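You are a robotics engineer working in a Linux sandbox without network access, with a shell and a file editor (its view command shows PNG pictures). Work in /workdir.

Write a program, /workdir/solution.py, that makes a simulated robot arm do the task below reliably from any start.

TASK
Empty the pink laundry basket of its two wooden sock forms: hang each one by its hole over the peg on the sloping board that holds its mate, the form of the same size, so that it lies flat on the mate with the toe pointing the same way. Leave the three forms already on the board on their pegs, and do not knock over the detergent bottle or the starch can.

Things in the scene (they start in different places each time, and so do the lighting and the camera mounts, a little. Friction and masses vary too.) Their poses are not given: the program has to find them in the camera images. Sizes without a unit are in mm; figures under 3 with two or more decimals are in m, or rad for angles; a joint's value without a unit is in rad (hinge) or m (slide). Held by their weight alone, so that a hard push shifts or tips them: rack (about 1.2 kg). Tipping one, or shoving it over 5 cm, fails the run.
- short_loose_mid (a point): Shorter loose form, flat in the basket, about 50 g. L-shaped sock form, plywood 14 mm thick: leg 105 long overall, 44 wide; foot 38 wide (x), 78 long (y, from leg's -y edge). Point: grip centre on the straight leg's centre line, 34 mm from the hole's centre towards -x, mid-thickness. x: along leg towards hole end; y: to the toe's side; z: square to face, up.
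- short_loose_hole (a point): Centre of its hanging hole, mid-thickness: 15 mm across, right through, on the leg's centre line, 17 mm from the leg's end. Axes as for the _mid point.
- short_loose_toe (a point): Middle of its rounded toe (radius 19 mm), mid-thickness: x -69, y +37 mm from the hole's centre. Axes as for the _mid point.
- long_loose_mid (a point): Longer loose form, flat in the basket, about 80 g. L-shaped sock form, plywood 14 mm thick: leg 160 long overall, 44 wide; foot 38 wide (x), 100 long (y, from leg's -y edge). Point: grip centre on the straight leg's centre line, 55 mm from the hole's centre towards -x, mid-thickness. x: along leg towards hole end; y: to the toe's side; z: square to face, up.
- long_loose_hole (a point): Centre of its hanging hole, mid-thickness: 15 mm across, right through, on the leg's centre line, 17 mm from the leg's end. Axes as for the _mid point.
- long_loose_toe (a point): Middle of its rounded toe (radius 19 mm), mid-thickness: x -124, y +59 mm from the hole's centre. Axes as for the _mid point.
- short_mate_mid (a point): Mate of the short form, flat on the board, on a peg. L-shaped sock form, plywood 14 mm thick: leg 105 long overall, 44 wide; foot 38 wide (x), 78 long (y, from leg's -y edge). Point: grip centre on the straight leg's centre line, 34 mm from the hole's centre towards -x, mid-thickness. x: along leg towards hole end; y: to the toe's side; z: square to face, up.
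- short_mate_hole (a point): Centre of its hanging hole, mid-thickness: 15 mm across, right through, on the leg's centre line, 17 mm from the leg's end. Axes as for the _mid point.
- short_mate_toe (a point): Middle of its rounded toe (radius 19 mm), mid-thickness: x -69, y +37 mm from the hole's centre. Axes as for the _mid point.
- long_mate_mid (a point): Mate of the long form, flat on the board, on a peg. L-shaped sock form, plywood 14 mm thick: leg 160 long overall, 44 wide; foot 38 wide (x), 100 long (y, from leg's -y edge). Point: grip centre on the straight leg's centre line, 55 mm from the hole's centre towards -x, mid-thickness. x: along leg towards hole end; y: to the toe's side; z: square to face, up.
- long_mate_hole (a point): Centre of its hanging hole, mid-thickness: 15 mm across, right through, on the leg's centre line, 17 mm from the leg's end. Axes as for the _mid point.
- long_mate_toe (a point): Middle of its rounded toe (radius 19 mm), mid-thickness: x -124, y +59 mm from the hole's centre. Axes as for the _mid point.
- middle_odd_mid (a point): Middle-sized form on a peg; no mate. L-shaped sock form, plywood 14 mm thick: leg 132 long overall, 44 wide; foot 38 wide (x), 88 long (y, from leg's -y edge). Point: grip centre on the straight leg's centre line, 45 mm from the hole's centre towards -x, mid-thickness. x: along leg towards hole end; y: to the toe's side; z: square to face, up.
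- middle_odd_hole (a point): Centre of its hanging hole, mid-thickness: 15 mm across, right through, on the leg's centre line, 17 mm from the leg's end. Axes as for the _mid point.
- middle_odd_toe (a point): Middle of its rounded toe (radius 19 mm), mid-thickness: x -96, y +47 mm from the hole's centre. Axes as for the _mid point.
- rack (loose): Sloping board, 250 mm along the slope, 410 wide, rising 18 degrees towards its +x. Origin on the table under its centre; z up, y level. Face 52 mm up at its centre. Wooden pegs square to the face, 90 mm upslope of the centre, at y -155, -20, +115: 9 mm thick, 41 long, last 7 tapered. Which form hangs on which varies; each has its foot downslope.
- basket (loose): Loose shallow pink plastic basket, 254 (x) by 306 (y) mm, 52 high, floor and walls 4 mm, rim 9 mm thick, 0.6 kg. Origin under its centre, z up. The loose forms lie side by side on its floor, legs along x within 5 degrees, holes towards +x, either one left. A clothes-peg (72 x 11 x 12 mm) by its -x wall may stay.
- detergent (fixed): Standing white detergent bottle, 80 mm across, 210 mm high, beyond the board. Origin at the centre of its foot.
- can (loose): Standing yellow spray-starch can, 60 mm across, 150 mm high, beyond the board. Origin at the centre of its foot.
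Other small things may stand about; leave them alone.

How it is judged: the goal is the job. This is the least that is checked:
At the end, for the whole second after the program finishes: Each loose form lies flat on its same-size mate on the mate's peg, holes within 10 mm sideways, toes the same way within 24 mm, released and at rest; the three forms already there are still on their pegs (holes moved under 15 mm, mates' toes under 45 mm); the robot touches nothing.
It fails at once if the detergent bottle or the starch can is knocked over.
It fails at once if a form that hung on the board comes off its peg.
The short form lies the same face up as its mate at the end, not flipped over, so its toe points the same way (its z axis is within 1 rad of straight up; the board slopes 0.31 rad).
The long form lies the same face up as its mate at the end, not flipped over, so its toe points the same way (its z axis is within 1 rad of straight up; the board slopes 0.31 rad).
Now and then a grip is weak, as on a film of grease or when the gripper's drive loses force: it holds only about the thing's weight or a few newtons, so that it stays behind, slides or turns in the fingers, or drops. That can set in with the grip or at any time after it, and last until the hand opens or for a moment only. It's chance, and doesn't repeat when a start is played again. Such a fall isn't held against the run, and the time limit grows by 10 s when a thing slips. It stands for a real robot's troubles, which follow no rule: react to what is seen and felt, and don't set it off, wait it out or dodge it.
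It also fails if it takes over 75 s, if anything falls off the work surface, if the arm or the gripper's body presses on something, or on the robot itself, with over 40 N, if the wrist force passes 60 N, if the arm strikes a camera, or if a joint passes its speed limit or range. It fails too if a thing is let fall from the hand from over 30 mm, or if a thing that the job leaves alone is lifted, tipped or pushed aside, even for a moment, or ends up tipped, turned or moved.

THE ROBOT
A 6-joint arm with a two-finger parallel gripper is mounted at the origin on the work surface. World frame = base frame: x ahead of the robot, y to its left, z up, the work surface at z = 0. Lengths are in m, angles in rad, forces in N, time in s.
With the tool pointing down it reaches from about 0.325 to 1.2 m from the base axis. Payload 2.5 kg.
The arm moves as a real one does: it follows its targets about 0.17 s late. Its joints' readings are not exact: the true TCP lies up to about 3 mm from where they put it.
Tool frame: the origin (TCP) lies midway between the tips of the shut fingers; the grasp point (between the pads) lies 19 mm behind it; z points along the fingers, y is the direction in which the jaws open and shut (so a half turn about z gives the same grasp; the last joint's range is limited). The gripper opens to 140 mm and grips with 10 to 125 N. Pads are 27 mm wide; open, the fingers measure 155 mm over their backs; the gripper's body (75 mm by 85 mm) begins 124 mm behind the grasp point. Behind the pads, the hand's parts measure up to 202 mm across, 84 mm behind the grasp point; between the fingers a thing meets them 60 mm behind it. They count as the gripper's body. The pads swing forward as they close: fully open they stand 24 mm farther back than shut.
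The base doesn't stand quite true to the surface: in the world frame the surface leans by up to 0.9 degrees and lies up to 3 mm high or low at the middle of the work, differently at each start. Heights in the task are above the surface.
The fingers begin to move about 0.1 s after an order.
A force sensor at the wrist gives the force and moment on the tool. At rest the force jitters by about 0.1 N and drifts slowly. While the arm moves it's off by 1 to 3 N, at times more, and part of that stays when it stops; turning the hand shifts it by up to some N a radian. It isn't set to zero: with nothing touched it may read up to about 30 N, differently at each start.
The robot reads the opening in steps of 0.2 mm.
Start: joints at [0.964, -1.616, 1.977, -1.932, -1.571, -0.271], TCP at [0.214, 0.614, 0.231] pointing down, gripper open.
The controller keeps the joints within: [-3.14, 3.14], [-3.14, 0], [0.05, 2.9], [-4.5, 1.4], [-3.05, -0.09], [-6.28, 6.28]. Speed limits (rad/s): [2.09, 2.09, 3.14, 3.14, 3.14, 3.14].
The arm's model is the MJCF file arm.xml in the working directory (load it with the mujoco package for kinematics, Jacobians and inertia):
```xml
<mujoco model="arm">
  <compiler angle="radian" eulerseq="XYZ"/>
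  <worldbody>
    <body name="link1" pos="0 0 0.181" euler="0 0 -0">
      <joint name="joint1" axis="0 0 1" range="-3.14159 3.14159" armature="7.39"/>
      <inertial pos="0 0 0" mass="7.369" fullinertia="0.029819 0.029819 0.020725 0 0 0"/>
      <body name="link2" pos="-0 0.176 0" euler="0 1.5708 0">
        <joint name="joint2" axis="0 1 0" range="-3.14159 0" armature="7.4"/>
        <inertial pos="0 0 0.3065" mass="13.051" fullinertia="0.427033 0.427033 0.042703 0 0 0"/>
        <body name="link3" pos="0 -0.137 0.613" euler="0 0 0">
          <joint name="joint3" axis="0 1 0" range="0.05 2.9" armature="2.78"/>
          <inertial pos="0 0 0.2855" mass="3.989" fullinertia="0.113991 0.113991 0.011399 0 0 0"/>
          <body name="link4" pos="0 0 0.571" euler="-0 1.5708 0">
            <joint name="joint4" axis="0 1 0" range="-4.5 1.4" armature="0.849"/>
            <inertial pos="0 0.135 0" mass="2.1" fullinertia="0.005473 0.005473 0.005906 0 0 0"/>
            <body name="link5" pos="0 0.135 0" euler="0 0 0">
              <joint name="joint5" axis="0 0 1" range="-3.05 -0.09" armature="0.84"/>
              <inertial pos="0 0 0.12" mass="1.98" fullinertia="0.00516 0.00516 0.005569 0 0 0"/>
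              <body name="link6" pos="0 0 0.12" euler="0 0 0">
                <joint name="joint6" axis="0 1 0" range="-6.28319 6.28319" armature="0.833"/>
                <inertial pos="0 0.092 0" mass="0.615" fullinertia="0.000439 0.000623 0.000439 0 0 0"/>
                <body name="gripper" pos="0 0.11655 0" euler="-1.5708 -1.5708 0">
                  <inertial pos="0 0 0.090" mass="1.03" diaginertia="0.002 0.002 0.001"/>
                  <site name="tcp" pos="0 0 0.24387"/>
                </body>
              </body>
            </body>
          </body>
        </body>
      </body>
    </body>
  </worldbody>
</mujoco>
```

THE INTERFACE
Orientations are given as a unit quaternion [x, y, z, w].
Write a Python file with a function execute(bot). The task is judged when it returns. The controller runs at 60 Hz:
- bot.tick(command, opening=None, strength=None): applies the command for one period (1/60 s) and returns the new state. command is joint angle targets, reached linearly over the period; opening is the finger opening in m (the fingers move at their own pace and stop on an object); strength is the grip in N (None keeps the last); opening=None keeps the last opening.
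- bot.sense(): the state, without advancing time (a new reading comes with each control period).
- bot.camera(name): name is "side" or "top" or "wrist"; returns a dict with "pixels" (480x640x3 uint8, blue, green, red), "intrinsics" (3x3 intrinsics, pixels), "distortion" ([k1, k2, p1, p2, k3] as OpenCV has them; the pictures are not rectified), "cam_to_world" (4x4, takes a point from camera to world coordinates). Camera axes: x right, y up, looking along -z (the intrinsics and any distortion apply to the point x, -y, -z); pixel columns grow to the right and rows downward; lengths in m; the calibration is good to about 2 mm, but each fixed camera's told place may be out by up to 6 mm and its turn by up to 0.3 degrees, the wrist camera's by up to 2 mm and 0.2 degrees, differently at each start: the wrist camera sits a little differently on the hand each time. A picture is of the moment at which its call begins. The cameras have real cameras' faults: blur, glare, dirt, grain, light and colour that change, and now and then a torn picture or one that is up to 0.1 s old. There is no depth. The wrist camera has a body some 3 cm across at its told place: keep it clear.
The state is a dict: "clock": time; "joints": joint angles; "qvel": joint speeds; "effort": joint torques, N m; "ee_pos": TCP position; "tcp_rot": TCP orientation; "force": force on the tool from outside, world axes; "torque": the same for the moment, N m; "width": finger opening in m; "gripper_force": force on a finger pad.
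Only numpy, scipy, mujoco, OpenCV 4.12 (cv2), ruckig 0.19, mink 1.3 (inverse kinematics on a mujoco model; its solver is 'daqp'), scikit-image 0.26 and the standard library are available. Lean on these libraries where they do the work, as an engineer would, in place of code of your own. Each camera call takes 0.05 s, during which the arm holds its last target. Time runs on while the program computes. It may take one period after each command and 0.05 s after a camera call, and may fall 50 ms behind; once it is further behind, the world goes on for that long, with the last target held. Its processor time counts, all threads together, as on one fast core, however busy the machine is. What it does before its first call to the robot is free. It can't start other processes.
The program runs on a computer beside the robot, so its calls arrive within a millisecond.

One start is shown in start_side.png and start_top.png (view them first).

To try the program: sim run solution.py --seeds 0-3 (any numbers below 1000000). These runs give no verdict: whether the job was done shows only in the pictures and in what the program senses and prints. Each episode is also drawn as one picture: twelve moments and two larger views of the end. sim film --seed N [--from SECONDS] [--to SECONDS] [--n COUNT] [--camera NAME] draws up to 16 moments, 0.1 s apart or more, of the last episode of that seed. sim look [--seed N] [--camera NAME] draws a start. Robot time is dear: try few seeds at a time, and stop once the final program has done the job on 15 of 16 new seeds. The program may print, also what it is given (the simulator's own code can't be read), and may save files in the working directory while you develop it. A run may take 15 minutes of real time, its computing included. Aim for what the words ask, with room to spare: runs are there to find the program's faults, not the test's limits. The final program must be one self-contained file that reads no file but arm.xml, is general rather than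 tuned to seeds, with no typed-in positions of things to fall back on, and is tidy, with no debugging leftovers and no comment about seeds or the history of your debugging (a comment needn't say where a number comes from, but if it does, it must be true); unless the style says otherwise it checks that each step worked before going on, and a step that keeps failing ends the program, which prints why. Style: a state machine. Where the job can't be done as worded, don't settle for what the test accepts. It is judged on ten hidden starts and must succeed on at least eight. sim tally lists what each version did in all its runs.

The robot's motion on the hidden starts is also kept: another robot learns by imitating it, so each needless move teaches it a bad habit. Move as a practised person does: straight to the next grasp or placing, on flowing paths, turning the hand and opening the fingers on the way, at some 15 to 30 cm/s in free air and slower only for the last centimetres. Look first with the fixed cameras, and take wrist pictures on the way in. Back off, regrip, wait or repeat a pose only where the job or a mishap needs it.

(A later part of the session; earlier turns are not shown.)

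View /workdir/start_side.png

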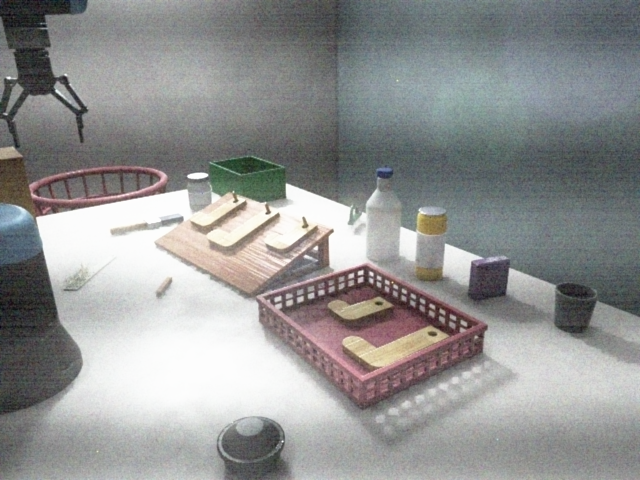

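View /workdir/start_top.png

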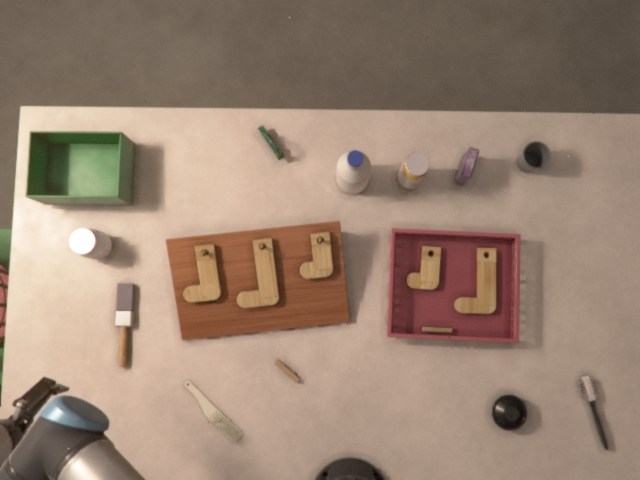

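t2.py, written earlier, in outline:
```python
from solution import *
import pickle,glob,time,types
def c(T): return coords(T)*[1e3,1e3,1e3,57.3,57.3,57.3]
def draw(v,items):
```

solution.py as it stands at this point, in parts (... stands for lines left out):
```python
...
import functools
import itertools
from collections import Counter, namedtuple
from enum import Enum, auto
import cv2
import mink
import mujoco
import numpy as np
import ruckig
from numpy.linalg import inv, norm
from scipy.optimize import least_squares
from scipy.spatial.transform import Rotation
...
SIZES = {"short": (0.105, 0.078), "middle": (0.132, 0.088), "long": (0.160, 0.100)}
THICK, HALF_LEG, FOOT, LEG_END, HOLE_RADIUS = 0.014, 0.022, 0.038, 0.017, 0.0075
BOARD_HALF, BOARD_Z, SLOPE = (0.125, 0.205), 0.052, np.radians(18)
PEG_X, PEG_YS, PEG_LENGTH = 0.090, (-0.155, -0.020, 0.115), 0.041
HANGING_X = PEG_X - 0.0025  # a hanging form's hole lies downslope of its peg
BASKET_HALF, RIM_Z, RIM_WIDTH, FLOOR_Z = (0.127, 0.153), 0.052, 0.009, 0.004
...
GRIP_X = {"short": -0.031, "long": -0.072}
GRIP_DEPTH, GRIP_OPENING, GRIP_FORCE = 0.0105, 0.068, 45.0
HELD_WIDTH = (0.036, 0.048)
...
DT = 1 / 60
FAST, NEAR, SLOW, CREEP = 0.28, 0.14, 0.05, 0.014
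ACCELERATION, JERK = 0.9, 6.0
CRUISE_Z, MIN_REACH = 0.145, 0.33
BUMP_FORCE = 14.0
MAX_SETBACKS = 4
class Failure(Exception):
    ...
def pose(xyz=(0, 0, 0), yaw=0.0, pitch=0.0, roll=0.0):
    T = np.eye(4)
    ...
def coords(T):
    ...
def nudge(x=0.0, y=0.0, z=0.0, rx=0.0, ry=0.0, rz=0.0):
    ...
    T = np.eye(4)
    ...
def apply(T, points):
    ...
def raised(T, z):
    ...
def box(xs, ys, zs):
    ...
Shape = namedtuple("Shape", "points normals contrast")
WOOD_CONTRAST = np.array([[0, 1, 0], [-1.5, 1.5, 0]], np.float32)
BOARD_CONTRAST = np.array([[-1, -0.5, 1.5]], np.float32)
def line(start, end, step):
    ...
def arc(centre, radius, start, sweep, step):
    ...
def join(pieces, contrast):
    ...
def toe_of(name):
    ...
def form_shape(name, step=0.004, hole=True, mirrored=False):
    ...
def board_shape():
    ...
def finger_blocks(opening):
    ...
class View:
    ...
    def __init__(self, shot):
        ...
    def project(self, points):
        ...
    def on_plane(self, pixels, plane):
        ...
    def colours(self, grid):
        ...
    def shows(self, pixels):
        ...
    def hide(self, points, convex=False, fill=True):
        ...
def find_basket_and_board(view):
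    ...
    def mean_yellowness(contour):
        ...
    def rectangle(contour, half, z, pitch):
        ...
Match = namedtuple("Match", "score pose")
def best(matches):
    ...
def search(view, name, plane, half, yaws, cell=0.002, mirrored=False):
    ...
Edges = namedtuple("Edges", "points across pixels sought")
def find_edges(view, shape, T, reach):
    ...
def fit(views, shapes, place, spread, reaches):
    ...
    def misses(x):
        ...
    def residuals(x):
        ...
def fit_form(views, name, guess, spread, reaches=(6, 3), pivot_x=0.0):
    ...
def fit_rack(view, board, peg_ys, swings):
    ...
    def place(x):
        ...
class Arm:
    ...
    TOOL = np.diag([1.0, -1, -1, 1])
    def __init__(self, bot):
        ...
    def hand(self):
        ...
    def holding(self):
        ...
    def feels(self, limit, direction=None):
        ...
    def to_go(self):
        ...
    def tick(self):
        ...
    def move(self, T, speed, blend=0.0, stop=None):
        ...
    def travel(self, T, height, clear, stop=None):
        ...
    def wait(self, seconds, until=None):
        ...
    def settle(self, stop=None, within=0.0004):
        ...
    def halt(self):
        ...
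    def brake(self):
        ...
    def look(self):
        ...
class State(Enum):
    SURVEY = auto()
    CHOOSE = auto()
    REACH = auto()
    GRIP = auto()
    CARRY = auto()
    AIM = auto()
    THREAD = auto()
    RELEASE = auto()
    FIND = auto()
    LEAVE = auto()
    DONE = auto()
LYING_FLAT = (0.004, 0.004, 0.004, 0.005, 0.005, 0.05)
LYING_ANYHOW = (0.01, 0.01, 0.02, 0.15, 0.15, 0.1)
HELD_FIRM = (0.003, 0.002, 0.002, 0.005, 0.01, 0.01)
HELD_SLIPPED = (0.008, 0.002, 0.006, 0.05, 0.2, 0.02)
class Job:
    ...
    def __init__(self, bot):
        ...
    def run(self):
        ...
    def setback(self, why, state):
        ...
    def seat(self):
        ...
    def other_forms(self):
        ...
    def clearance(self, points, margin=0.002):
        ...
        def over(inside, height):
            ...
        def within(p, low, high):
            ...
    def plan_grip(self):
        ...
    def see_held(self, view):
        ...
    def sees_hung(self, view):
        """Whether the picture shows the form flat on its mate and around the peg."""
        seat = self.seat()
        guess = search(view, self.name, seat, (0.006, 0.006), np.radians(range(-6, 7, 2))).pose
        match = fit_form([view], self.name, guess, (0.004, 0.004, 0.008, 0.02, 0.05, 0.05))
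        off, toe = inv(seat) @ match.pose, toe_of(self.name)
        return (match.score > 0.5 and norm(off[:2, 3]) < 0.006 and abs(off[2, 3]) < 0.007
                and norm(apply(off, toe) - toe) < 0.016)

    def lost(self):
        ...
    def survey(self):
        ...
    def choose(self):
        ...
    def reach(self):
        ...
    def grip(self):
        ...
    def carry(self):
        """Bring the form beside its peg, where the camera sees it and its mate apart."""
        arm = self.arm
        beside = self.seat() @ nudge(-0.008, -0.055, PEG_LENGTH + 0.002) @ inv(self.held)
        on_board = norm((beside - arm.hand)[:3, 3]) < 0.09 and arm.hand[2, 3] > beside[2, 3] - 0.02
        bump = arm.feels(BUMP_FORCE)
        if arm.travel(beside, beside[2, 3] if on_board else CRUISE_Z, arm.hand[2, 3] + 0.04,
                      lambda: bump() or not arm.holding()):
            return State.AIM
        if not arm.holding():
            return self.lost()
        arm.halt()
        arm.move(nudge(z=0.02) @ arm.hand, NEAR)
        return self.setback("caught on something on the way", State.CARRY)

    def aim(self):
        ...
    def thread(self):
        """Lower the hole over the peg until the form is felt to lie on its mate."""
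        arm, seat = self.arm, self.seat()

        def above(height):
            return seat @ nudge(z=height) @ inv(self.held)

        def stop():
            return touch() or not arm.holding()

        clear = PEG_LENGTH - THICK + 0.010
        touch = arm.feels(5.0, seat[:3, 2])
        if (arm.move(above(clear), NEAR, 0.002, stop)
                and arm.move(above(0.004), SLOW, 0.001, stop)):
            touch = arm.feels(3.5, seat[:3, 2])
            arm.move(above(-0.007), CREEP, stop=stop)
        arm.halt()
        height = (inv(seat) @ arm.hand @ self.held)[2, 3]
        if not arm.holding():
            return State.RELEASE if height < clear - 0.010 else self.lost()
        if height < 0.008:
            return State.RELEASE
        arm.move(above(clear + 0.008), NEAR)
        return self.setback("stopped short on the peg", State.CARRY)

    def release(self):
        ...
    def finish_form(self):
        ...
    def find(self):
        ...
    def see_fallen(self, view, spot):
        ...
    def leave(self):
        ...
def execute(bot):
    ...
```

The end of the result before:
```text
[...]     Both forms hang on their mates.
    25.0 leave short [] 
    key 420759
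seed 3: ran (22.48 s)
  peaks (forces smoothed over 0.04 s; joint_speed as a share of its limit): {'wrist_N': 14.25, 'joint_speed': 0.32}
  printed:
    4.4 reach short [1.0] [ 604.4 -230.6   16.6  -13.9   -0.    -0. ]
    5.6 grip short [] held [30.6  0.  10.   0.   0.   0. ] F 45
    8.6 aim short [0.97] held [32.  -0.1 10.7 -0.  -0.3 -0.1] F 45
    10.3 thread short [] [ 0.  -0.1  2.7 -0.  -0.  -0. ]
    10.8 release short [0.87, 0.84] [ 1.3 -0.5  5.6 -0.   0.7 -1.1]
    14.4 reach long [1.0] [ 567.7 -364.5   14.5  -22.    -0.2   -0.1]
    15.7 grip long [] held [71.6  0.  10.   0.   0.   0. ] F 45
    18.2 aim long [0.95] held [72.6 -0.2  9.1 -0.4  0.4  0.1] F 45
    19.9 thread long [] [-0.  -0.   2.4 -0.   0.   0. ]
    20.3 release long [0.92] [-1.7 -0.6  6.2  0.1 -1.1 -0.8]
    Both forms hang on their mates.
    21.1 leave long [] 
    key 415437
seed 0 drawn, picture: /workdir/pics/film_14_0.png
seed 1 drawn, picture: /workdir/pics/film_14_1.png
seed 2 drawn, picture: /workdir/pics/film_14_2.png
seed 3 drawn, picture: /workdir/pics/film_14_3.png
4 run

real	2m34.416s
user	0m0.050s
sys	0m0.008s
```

```bash
cd /workdir; cat > t3.py <<'E'
from t2 import *
import sys
def job(x):
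    tag,n,sh,st,J=x; j=Job.__new__(Job); j.__dict__.update(J); a=j.arm=Arm.__new__(Arm); a.state=st; a.bot=types.SimpleNamespace(camera=lambda n:sh); return j,a.look()
def zoom(v,sh,items,r=(170,90,410,410),f=2):
    im=cv2.resize(sh['pixels'][r[1]:r[3],r[0]:r[2]],None,fx=f,fy=f,interpolation=cv2.INTER_CUBIC)
    for s,T in items:
        for u in v.project(apply(T,s.points)): cv2.circle(im,tuple(np.rint((u-r[:2]+.5)*f-.5).astype(int)),1,(0,255,0),-1)
    return im
if __name__=='__main__':
  R=[]
  for k in (431176,431871):
    d=pickle.load(open(f'd/r_{k}.pkl','rb')); row=[];seen=set()
    for x in d['shots']:
        if x[0] in('aim','release') and (x[0],x[4]['name']) not in seen:
            seen.add((x[0],x[4]['name'])); j,v=job(x)
            T=j.see_held(v).pose if x[0]=='aim' else fit_form([v],j.name,j.seat(),(0.004, 0.004, 0.008, 0.02, 0.05, 0.05)).pose
            row.append(zoom(v,x[2],[(form_shape(j.name),T)]))
    R.append(np.hstack(row))
    L=d['log']; i=[t for t,s in L].index('release')
    for t,s in L[i-60:i+45:3]: print(t,round(s['clock'],2),s['ee_pos']*1e3,s['force']-L[i-60][1]['force'],round(s['width']*1e3,1))
  cv2.imwrite('d/v.png',np.vstack(R))
E
python t3.py
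```

View /workdir/d/v.png

View /workdir/pics/film_14_2.png

```text
thread 9.32 [549.8 328.2 117. ] [0. 0. 0.] 40.4
thread 9.37 [550.1 329.9 116.4] [-0.  -0.1  0.3] 40.4
thread 9.42 [550.6 331.  115.3] [-0.2 -0.3  0.6] 40.4
thread 9.47 [551.2 331.5 113.6] [-0.1 -0.8  0.3] 40.4
thread 9.52 [551.8 331.8 111.6] [-0.4 -0.4 -0.2] 40.4
thread 9.57 [552.6 331.9 109.4] [ 0.2 -0.8  0.1] 40.4
thread 9.62 [553.3 332.  107.2] [ 0.7 -0.6  0.3] 40.4
thread 9.67 [554.1 332.  104.9] [ 0.  -1.   0.4] 40.4
thread 9.72 [554.8 332.  102.5] [-0.6 -0.7 -0.4] 40.4
thread 9.77 [555.6 332.  100.2] [-0.2 -0.2  0. ] 40.4
thread 9.82 [556.4 331.9  97.8] [ 0.1 -0.5 -0.5] 40.4
thread 9.87 [557.2 331.9  95.5] [-0.4 -0.6 -0.2] 40.4
thread 9.92 [558.  331.8  93.1] [-0.2 -0.1 -0.6] 40.4
thread 9.97 [558.7 331.8  90.9] [-0.9 -0.3 -0.9] 40.4
thread 10.02 [559.3 331.7  89.1] [-0.4 -0.1 -0.9] 40.4
thread 10.07 [559.7 331.7  87.7] [-0.  -0.2 -0.6] 40.4
thread 10.12 [560.1 331.7  86.6] [ 0.4 -0.6 -0.4] 40.4
thread 10.17 [560.4 331.7  85.7] [-0.3 -0.  -0.2] 40.4
thread 10.22 [560.7 331.6  85. ] [-0.5 -0.4 -0.1] 40.4
thread 10.27 [560.9 331.6  84.2] [-0.4 -0.5 -0.3] 40.4
release 10.32 [561.3 331.7  83.6] [-5.9 -2.5 12.7] 40.7
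release 10.37 [561.9 331.8  83.7] [-4.6 -1.9 11.9] 40.7
release 10.42 [561.8 331.8  83.7] [ 0.1 -0.3  0.6] 43.0
release 10.47 [561.4 331.7  83.5] [-0.  -0.4  0.5] 54.6
release 10.52 [561.2 331.7  83.5] [-0.2 -0.5  0.6] 66.3
release 10.72 [561.2 331.6  83.7] [-0.1 -0.5  0.6] 68.1
release 10.77 [561.1 331.7  83.8] [-0.2 -0.5  0.6] 68.1
release 10.82 [561.1 331.6  83.9] [-0.1 -0.7  0.2] 68.1
find 10.87 [560.8 331.6  84.4] [-0.2 -0.8 -0.1] 68.1
find 10.92 [560.4 331.6  85.8] [ 0.6 -0.9 -0.3] 68.1
find 10.97 [559.6 331.6  88.1] [ 0.2 -0.4 -0.4] 70.4
find 11.02 [558.6 331.7  91.3] [ 0.4 -0.9  0.3] 77.7
find 11.07 [557.6 331.8  95. ] [ 0.5 -0.5 -0.1] 78.1
find 11.12 [556.5 331.9  98.7] [-0.7 -1.3  0.5] 78.1
find 11.17 [555.5 332.1 101.9] [-1.2 -0.1  0.6] 80.5
thread 8.87 [535.8 223.3 108.9] [0. 0. 0.] 41.3
thread 8.92 [536.3 226.1 108.4] [-0.6  0.6 -0.1] 41.3
thread 8.97 [536.8 227.8 107.5] [ 0.  -0.2  0.3] 41.3
thread 9.02 [537.3 228.9 106.2] [ 0.1 -0.3 -0.2] 41.3
thread 9.07 [538.  229.5 104.4] [ 0.2 -0.   0.1] 41.3
thread 9.12 [538.6 229.9 102.4] [ 0.1 -0.2  0.4] 41.3
thread 9.17 [539.3 230.2 100.2] [ 0.1 -0.3  0.1] 41.3
thread 9.22 [540.1 230.4  97.9] [ 0.6 -0.2  0.6] 41.3
thread 9.27 [540.8 230.5  95.6] [0.3 0.1 0. ] 41.3
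thread 9.32 [541.5 230.6  93.2] [ 0.3 -0.1 -0.2] 41.3
thread 9.37 [542.3 230.7  90.8] [ 0.2 -0.7  0.2] 41.3
thread 9.42 [543.1 230.9  88.5] [ 0.   0.1 -0.2] 41.3
thread 9.47 [543.8 231.   86.1] [-0.   0.2 -0.1] 41.3
thread 9.52 [544.6 231.1  83.8] [ 0.  -0.2  0. ] 41.3
thread 9.57 [545.3 231.1  81.6] [0.5 0.1 0.2] 41.3
thread 9.62 [545.8 231.2  79.7] [-0.  -0.2  0. ] 41.3
thread 9.67 [546.2 231.2  78.4] [ 0.6 -0.3 -0.1] 41.3
thread 9.72 [546.6 231.3  77.2] [ 0.5 -0.3  0.1] 41.3
thread 9.77 [546.9 231.3  76.3] [ 0.4 -0.2  0.4] 41.3
thread 9.82 [547.1 231.4  75.6] [ 0.2 -0.3  0.8] 41.3
release 9.87 [547.5 231.4  74.9] [-5.2 -0.9 13.5] 41.3
release 9.92 [548.2 231.5  75. ] [-3.9 -0.6 11.9] 41.3
release 9.97 [548.1 231.5  75. ] [ 0.3 -0.2  0.6] 43.7
release 10.02 [547.6 231.5  74.8] [ 0.  -0.   0.6] 55.4
release 10.07 [547.5 231.4  74.9] [ 0.2 -0.1  0.8] 66.6
release 10.17 [547.4 231.4  75. ] [ 0.2 -0.2  1.1] 68.1
release 10.22 [547.3 231.4  75. ] [ 0.4 -0.3  0.7] 68.1
release 10.27 [547.2 231.4  75.2] [ 0.6 -0.3  0.7] 68.1
reach 10.32 [547.  231.3  75.7] [ 0.9 -0.6  0.4] 68.1
reach 10.37 [546.5 231.3  77.1] [ 0.6 -0.5  0.4] 68.1
reach 10.42 [545.7 231.2  79.4] [ 0.3 -0.3 -0.2] 68.1
reach 10.47 [544.7 231.   82.8] [ 0.6 -0.5  0.1] 68.1
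reach 10.52 [543.5 230.9  87.3] [ 0.8 -1.4 -0.4] 68.1
reach 10.57 [542.4 230.8  92.9] [ 0.2 -0.2 -0.8] 68.1
reach 10.62 [541.5 230.6  99.3] [ 1.  -0.5 -0.3] 68.1
```

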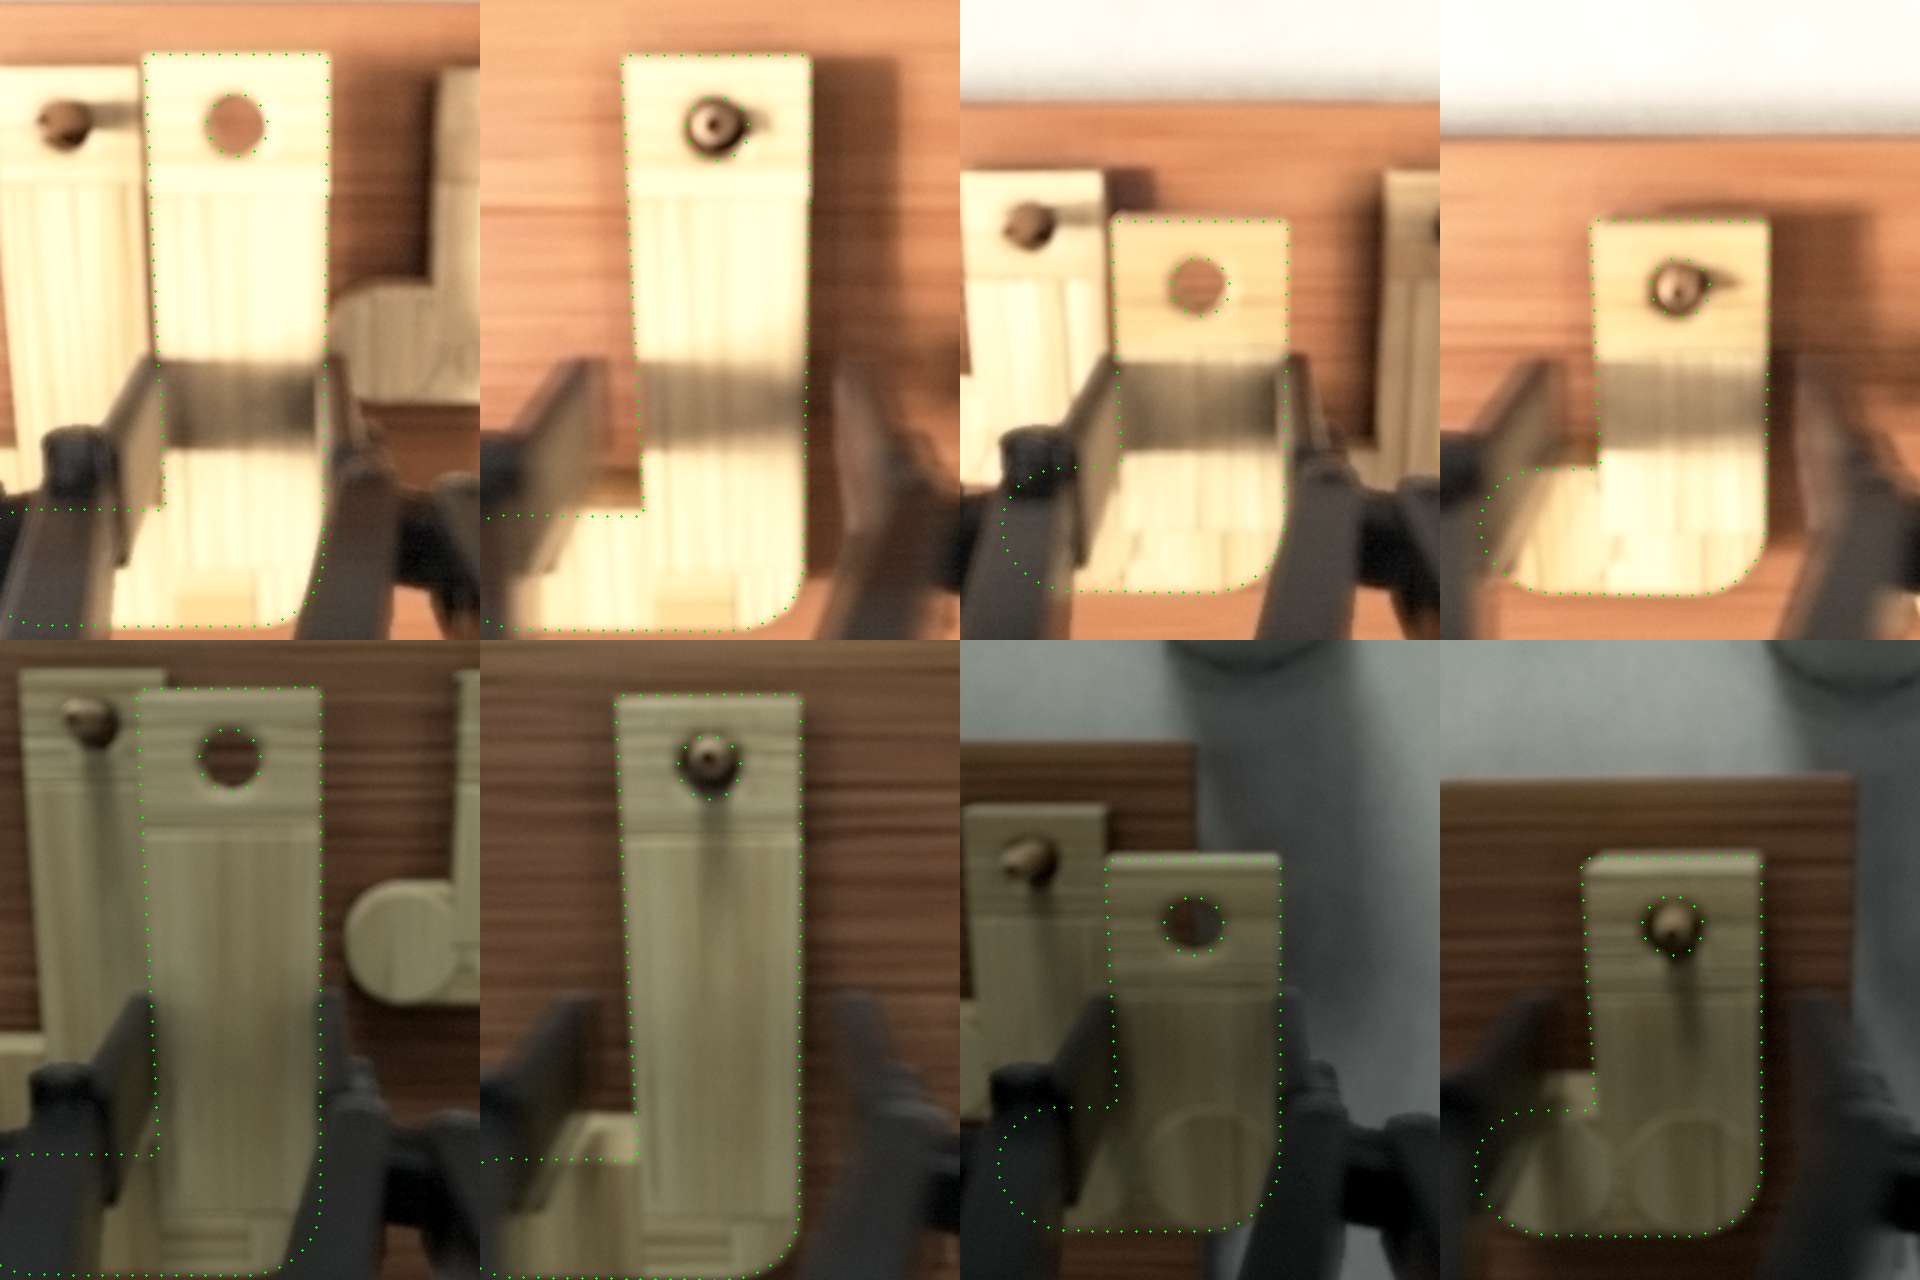

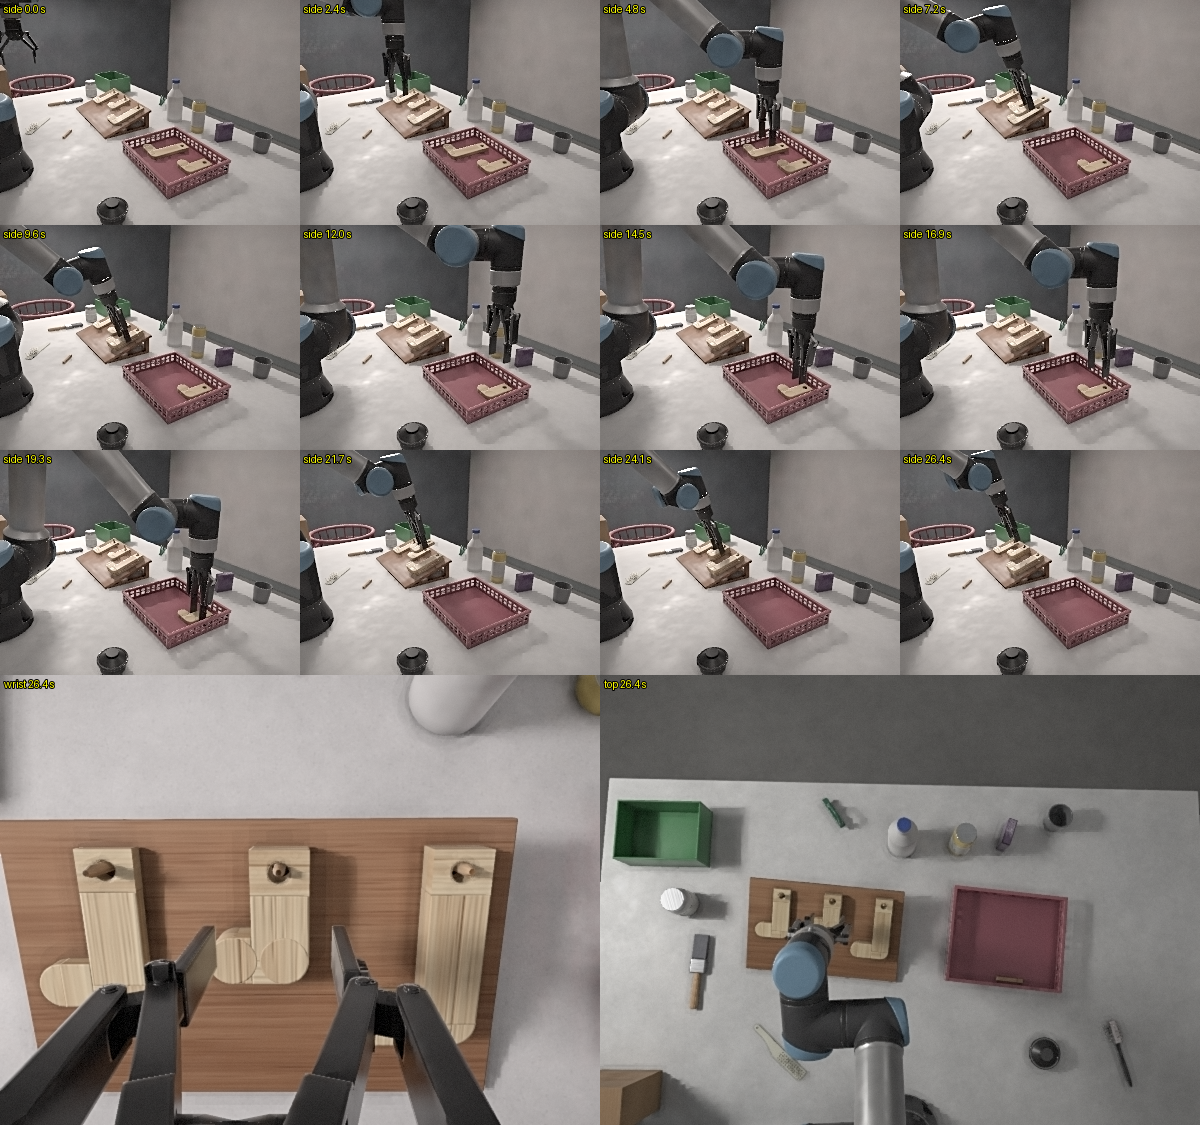

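```bash
cd /workdir; cat > ed.py <<'E'
def edit(*pairs):
    s=open('solution.py').read()
    for a,b in pairs:
        assert s.count(a)==1,a
        s=s.replace(a,b)
    open('solution.py','w').write(s)
E
python - <<'E'
from ed import edit
edit(('''        return (match.score > 0.5 and norm(off[:2, 3]) < 0.006 and abs(off[2, 3]) < 0.007
                and norm(apply(off, toe) - toe) < 0.016)''','''        # The bare mate would be one thickness lower, a form on the peg's tip two higher.
        return (match.score > 0.5 and -THICK / 2 < off[2, 3] < THICK
                and norm(off[:2, 3]) < 0.006 and norm((apply(off, toe) - toe)[:2]) < 0.014)'''),
("nudge(-0.008, -0.055,","nudge(-0.006, -0.068,"),
("above(0.004), SLOW","above(0.005), SLOW"),
("if height < 0.008:","if height < 0.010:"))
import pickle,numpy as np
np.set_printoptions(precision=1,suppress=True)
L=pickle.load(open('d/r_420759.pkl','rb'))['log']
for t,s in L[::2]:
    if 13.7<s['clock']<14.5: print(t,round(s['clock'],2),s['ee_pos']*1e3,s['force'],round(s['width']*1e3,1),round(s['gripper_force'],1))
E
cat > hook.py <<'E'

_rng=np.random.default_rng(); _st={}
def hook(b,o,f):
    j=b.job; s=j.arm.state
    if b.tag=='carry':
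        if j.name not in _st:
            y0=s['ee_pos'][1]; y1=j.seat()[1,3]-.075; _st[j.name]=[_rng.uniform(y0+.01,y1),None]
        e=_st[j.name]
        if e[1] is None and s['ee_pos'][1]>e[0]-.03 and s['ee_pos'][2]>.06: e[1]=s['clock']; print('DROP',round(s['clock'],1),s['ee_pos']*1e3)
    e=_st.get(j.name)
    if e and e[1] is not None and s['clock']<e[1]+.17: return .047,f
    return o,f
E
cat solution.py wrap.py hook.py > dev.py; time sim run dev.py --seeds 4-7
```

```text
grip 13.72 [ 554.6 -358.2    6. ] [-0.7 -2.3 -7.2] 65.7 0.0
grip 13.75 [ 554.6 -358.2    5.9] [-0.7 -2.1 -7.3] 58.0 0.0
grip 13.78 [ 554.7 -358.2    5.8] [-0.7 -2.2 -7.4] 49.9 0.0
grip 13.82 [ 554.7 -358.2    5.7] [-9.8  4.7 32.5] 42.2 31.7
grip 13.85 [ 555.  -358.6    6.1] [-0.8 -2.4 -1.2] 41.3 45.5
carry 13.88 [ 555.  -358.6    6.1] [-1.5 -1.5 -0.4] 41.3 45.5
carry 13.92 [ 555.  -358.6    6. ] [-1.6 -1.3  0.2] 41.3 45.5
carry 13.95 [ 555.  -358.6    6.1] [-1.7 -1.5 -0.1] 41.3 45.5
carry 13.98 [ 555.  -358.6    6.1] [-0.7 -2.2 -2.5] 41.3 45.3
carry 14.02 [ 554.9 -358.5    6.1] [-0.6 -2.9 -6.5] 41.1 45.0
carry 14.05 [ 554.8 -358.3    6.3] [-0.6 -2.1 -8.1] 41.1 44.9
carry 14.08 [ 554.6 -358.2    6.7] [-0.7 -2.1 -8.3] 42.8 21.5
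carry 14.12 [ 554.5 -358.1    7.8] [-0.3 -2.  -8.5] 43.4 7.9
carry 14.15 [ 554.5 -358.     9.5] [-0.3 -2.2 -8.4] 43.7 4.6
carry 14.18 [ 554.4 -358.    12. ] [-0.9 -2.1 -8.4] 43.7 3.8
carry 14.22 [ 554.4 -358.    15.2] [-1.6 -2.2 -9.1] 43.7 3.4
carry 14.25 [ 554.4 -358.    19.3] [-1.2 -1.8 -8.4] 43.7 0.1
carry 14.28 [ 554.5 -358.    24.2] [-0.8 -1.9 -8.7] 34.7 0.0
find 14.32 [ 554.5 -358.1   29.8] [-0.  -1.5 -8.6] 21.2 0.0
find 14.35 [ 554.6 -358.2   35.6] [-1.  -2.5 -6.8] 7.7 0.0
find 14.38 [ 554.9 -358.4   40.9] [-0.  -2.7 -6.6] 0.9 0.0
find 14.42 [ 555.1 -358.6   45. ] [-0.3 -2.5 -5.7] 6.6 0.0
find 14.45 [ 555.1 -358.6   48. ] [-0.8 -2.2 -5.7] 14.8 0.0
find 14.48 [ 555.1 -358.6   50.1] [-1.3 -2.5 -5.9] 23.1 0.0
seed 4: ran (25.86 s, 0.28 s of it while the program computed)
  peaks (forces smoothed over 0.04 s; joint_speed as a share of its limit): {'wrist_N': 12.39, 'joint_speed': 0.37}
  printed:
    4.3 reach long [0.99] [ 601.7 -222.7   22.9    5.3   -0.1   -0.2]
    5.5 grip long [] held [71.7  0.  10.   0.   0.   0. ] F 46
    DROP 6.5 [ 532.2 -178.2  134.1]
    6.8 s: long form: slipped out of the fingers
    8.3 find long [0.0, 1.0, 0.99, 0.67, 1.0, 1.0, 1.0] [601.2 -51.1  16.8  20.6  -0.   -0.7]
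    9.7 reach long [0.98, 0.98] [601.7 -50.8  14.3  20.7   1.2  -1.2]
    11.7 grip long [] held [71.6  0.   9.9  0.   0.   0. ] F 46
    13.8 aim long [0.84] held [72.6  0.  12.3 -0.2 -0.5  0.1] F 45
    15.6 thread long [] [-0.1 -0.   2.3  0.   0.  -0. ]
    16.1 release long [0.92] [-0.3 -0.7  6.  -0.1 -1.2 -0.8]
    19.4 reach short [0.95] [ 624.7 -356.7   23.3    6.4    0.    -0.1]
    20.6 grip short [] held [30.8  0.  10.   0.   0.   0. ] F 46
    DROP 22.0 [ 583.8 -189.9  145.1]
    22.3 s: short form: slipped out of the fingers
    23.5 find short [1.0] 
    Both forms hang on their mates.
    24.5 leave short [] 
    key 427568
seed 5: ran (27.41 s, 0.26 s of it while the program computed)
  peaks (forces smoothed over 0.04 s; joint_speed as a share of its limit): {'wrist_N': 15.06, 'joint_speed': 0.39}
  printed:
    4.2 reach long [0.99] [ 586.6 -205.2   15.4    4.9   -0.1   -0.1]
    5.5 grip long [] held [71.7  0.  10.   0.   0.   0. ] F 46
    DROP 6.9 [526.  -31.8 144.9]
    7.2 s: long form: slipped out of the fingers
    8.7 find long [0.0, 0.9, 0.92, 0.91, 0.67, 0.87, 0.61] [519.3  32.7  59.4 -10.  -18.5   0.8]
    10.0 reach long [0.84, 0.85] [521.1  31.9  53.8  -9.9 -16.3   1.1]
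    11.9 grip long [] held [71.5  0.  10.1  0.   0.   0. ] F 44
    14.1 aim long [0.84] held [72.3 -0.9 13.7 -0.5 -1.2  0. ] F 44
    15.8 thread long [] [-0.1 -0.   3.9  0.   0.  -0. ]
    16.3 release long [0.92] [-0.1 -0.5  7.3  0.3 -1.2 -1. ]
    20.0 reach short [1.0] [ 585.  -337.1   14.6    3.    -0.1   -0.2]
    21.3 grip short [] held [30.7  0.  10.   0.   0.   0. ] F 46
    DROP 23.5 [575.   59.8 144.9]
    23.8 s: short form: slipped out of the fingers
    25.1 find short [0.96] 
    Both forms hang on their mates.
    26.0 leave short [] 
    key 423652
seed 6: ran (32.97 s, 0.45 s of it while the program computed)
  peaks (forces smoothed over 0.04 s; joint_speed as a share of its limit): {'wrist_N': 14.95, 'joint_speed': 0.35}
  printed:
    4.2 reach long [0.98] [ 561.2 -193.3   24.5    0.5    0.1   -0. ]
    5.3 grip long [] held [71.6  0.   9.9  0.   0.   0. ] F 45
    DROP 6.2 [ 494.9 -169.7  118.2]
    6.5 s: long form: slipped out of the fingers
    8.1 find long [1.0, 0.91, 0.92, 0.91, 0.74, 0.73, 0.72] [ 579.1 -108.9   73.4    0.8    0.6   -3.8]
    9.1 reach long [0.81, 0.81] [ 579.6 -108.9   70.6    0.8    1.2   -2.7]
    11.0 grip long [] held [71.6  0.   9.9  0.   0.   0. ] F 44
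    12.6 aim long [0.9] held [72.8 -0.8 10.6 -0.2 -0.3  0.1] F 44
    14.5 thread long [] [-0.  -0.   2.4 -0.   0.  -0. ]
    14.9 release long [0.85] [-1.8 -0.1  1.3  0.2  0.2 -0.9]
    17.6 reach short [0.95] [ 568.1 -329.9   25.     6.1    0.1   -0.1]
    18.8 grip short [] held [30.7  0.  10.   0.   0.   0. ] F 45
    DROP 20.3 [ 551.3 -125.8  145. ]
    20.7 s: short form: slipped out of the fingers
    22.1 find short [0.12, 0.8, 0.46, 0.72, 0.78, 0.78, 0.22] [591.9 -58.6  22.4 -21.9  -2.9  -7.6]
    23.5 reach short [0.84, 0.84] [592.5 -58.6  16.5 -21.8   1.2  -1.9]
    25.6 grip short [] held [30.4  0.   9.8  0.   0.1  0. ] F 46
    26.6 s: short form: caught on something on the way
    28.4 aim short [0.9] held [32.6 -0.9 11.5 -0.2  0.   0.1] F 46
    30.4 thread short [] [-0.   0.   0.5  0.  -0.   0. ]
    30.8 release short [0.84] [ 0.1 -0.7  3.5 -0.5 -0.2 -0.7]
    Both forms hang on their mates.
    31.6 leave short [] 
    key 466335
seed 7: ran (25.21 s, 0.21 s of it while the program computed)
  peaks (forces smoothed over 0.04 s; joint_speed as a share of its limit): {'wrist_N': 13.29, 'joint_speed': 0.38}
  printed:
    4.2 reach long [1.0] [ 598.3 -201.6   18.5  -11.9   -0.2    0. ]
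    5.4 grip long [] held [71.6  0.  10.   0.   0.   0. ] F 45
    DROP 6.6 [526.1 -72.2 144.2]
    7.0 s: long form: slipped out of the fingers
    8.2 find long [0.96] 
    10.6 reach short [0.98] [ 571.9 -343.3   17.   -12.    -0.1   -0.1]
    11.8 grip short [] held [30.6  0.  10.   0.   0.   0. ] F 46
    DROP 13.4 [555.1 -96.7 145. ]
    13.8 s: short form: slipped out of the fingers
    15.2 find short [0.0, 0.89, 0.92, 0.92, 0.9, 0.92, 0.89] [612.1 -50.3  22.3 -17.3   8.3   6.7]
    16.7 reach short [0.85, 0.84] [612.3 -50.   21.3 -17.2   7.2   6. ]
    18.5 grip short [] held [30.7  0.  10.   0.   0.   0. ] F 45
    20.9 aim short [1.0] held [33.5  0.1 11.2  0.2 -0.1 -0. ] F 44
    22.6 thread short [] [-0.1 -0.   4.1  0.   0.  -0. ]
    23.1 release short [0.92] [ 0.1 -0.3  8.9  0.1 -1.5 -1. ]
    Both forms hang on their mates.
    23.8 leave short [] 
    key 399695
seed 4 drawn, picture: /workdir/pics/film_18_4.png
seed 5 drawn, picture: /workdir/pics/film_18_5.png
seed 6 drawn, picture: /workdir/pics/film_18_6.png
seed 7 drawn, picture: /workdir/pics/film_18_7.png
4 run

real	2m13.571s
user	0m0.048s
sys	0m0.015s
```

```bash
cd /workdir; cat > t4.py <<'E'
from t3 import *
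R=[]
for k in sys.argv[1:]:
    d=pickle.load(open(f'd/r_{k}.pkl','rb'))
    for x in d['shots']:
        if x[0]=='find':
            j,v=job(x); spot=apply(j.loose[j.name],(GRIP_X[j.name],.01,0)); t=time.process_time(); m=j.see_fallen(v,spot); print(k,j.name,round(m.score,2),c(m.pose),spot*1e3,time.process_time()-t)
            R.append(zoom(v,x[2],[(form_shape(j.name),m.pose)],(0,0,640,480),1))
while len(R)%3: R.append(R[0]*0)
cv2.imwrite('d/v.png',np.vstack([np.hstack(R[i:i+3]) for i in range(0,len(R),3)]))
E
python t4.py 427568 423652 466335 399695 420759
```

View /workdir/d/v.png

```text
427568 long 1.0 [601.2 -51.1  16.8  20.6  -0.   -0.7] [532.6 -72.2 154.8] 0.507060888
427568 short 0.96 [609.5 -65.3  13.5  23.4   0.6  -1.7] [575.5 -82.1 154.8] 0.39807508299999994
423652 long 0.92 [519.3  32.7  59.4 -10.  -18.5   0.8] [529.5  75.8 154.8] 0.5745736099999998
423652 short 0.98 [592.6 155.7  96.8   3.  -12.7 -18.9] [575.8 148.9 144.7] 0.44498890699999993
466335 long 0.92 [ 579.1 -108.9   73.4    0.8    0.6   -3.8] [510.5 -71.9 154. ] 0.609726406
466335 short 0.8 [591.9 -58.6  22.4 -21.9  -2.9  -7.6] [555.2 -18.2 154.7] 0.49681437599999967
399695 long 0.91 [590.9  21.2  15.1  26.5  -0.9   0.4] [521.2  17.1 142.8] 0.5807299530000005
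399695 short 0.92 [612.1 -50.3  22.3 -17.3   8.3   6.7] [559.7  11.2 154.8] 0.44672311500000017
420759 short 1.0 [ 584.3 -363.7   16.4   -8.4   -0.5   -2.8] [ 555.5 -348.    34.2] 0.4447981839999997
```

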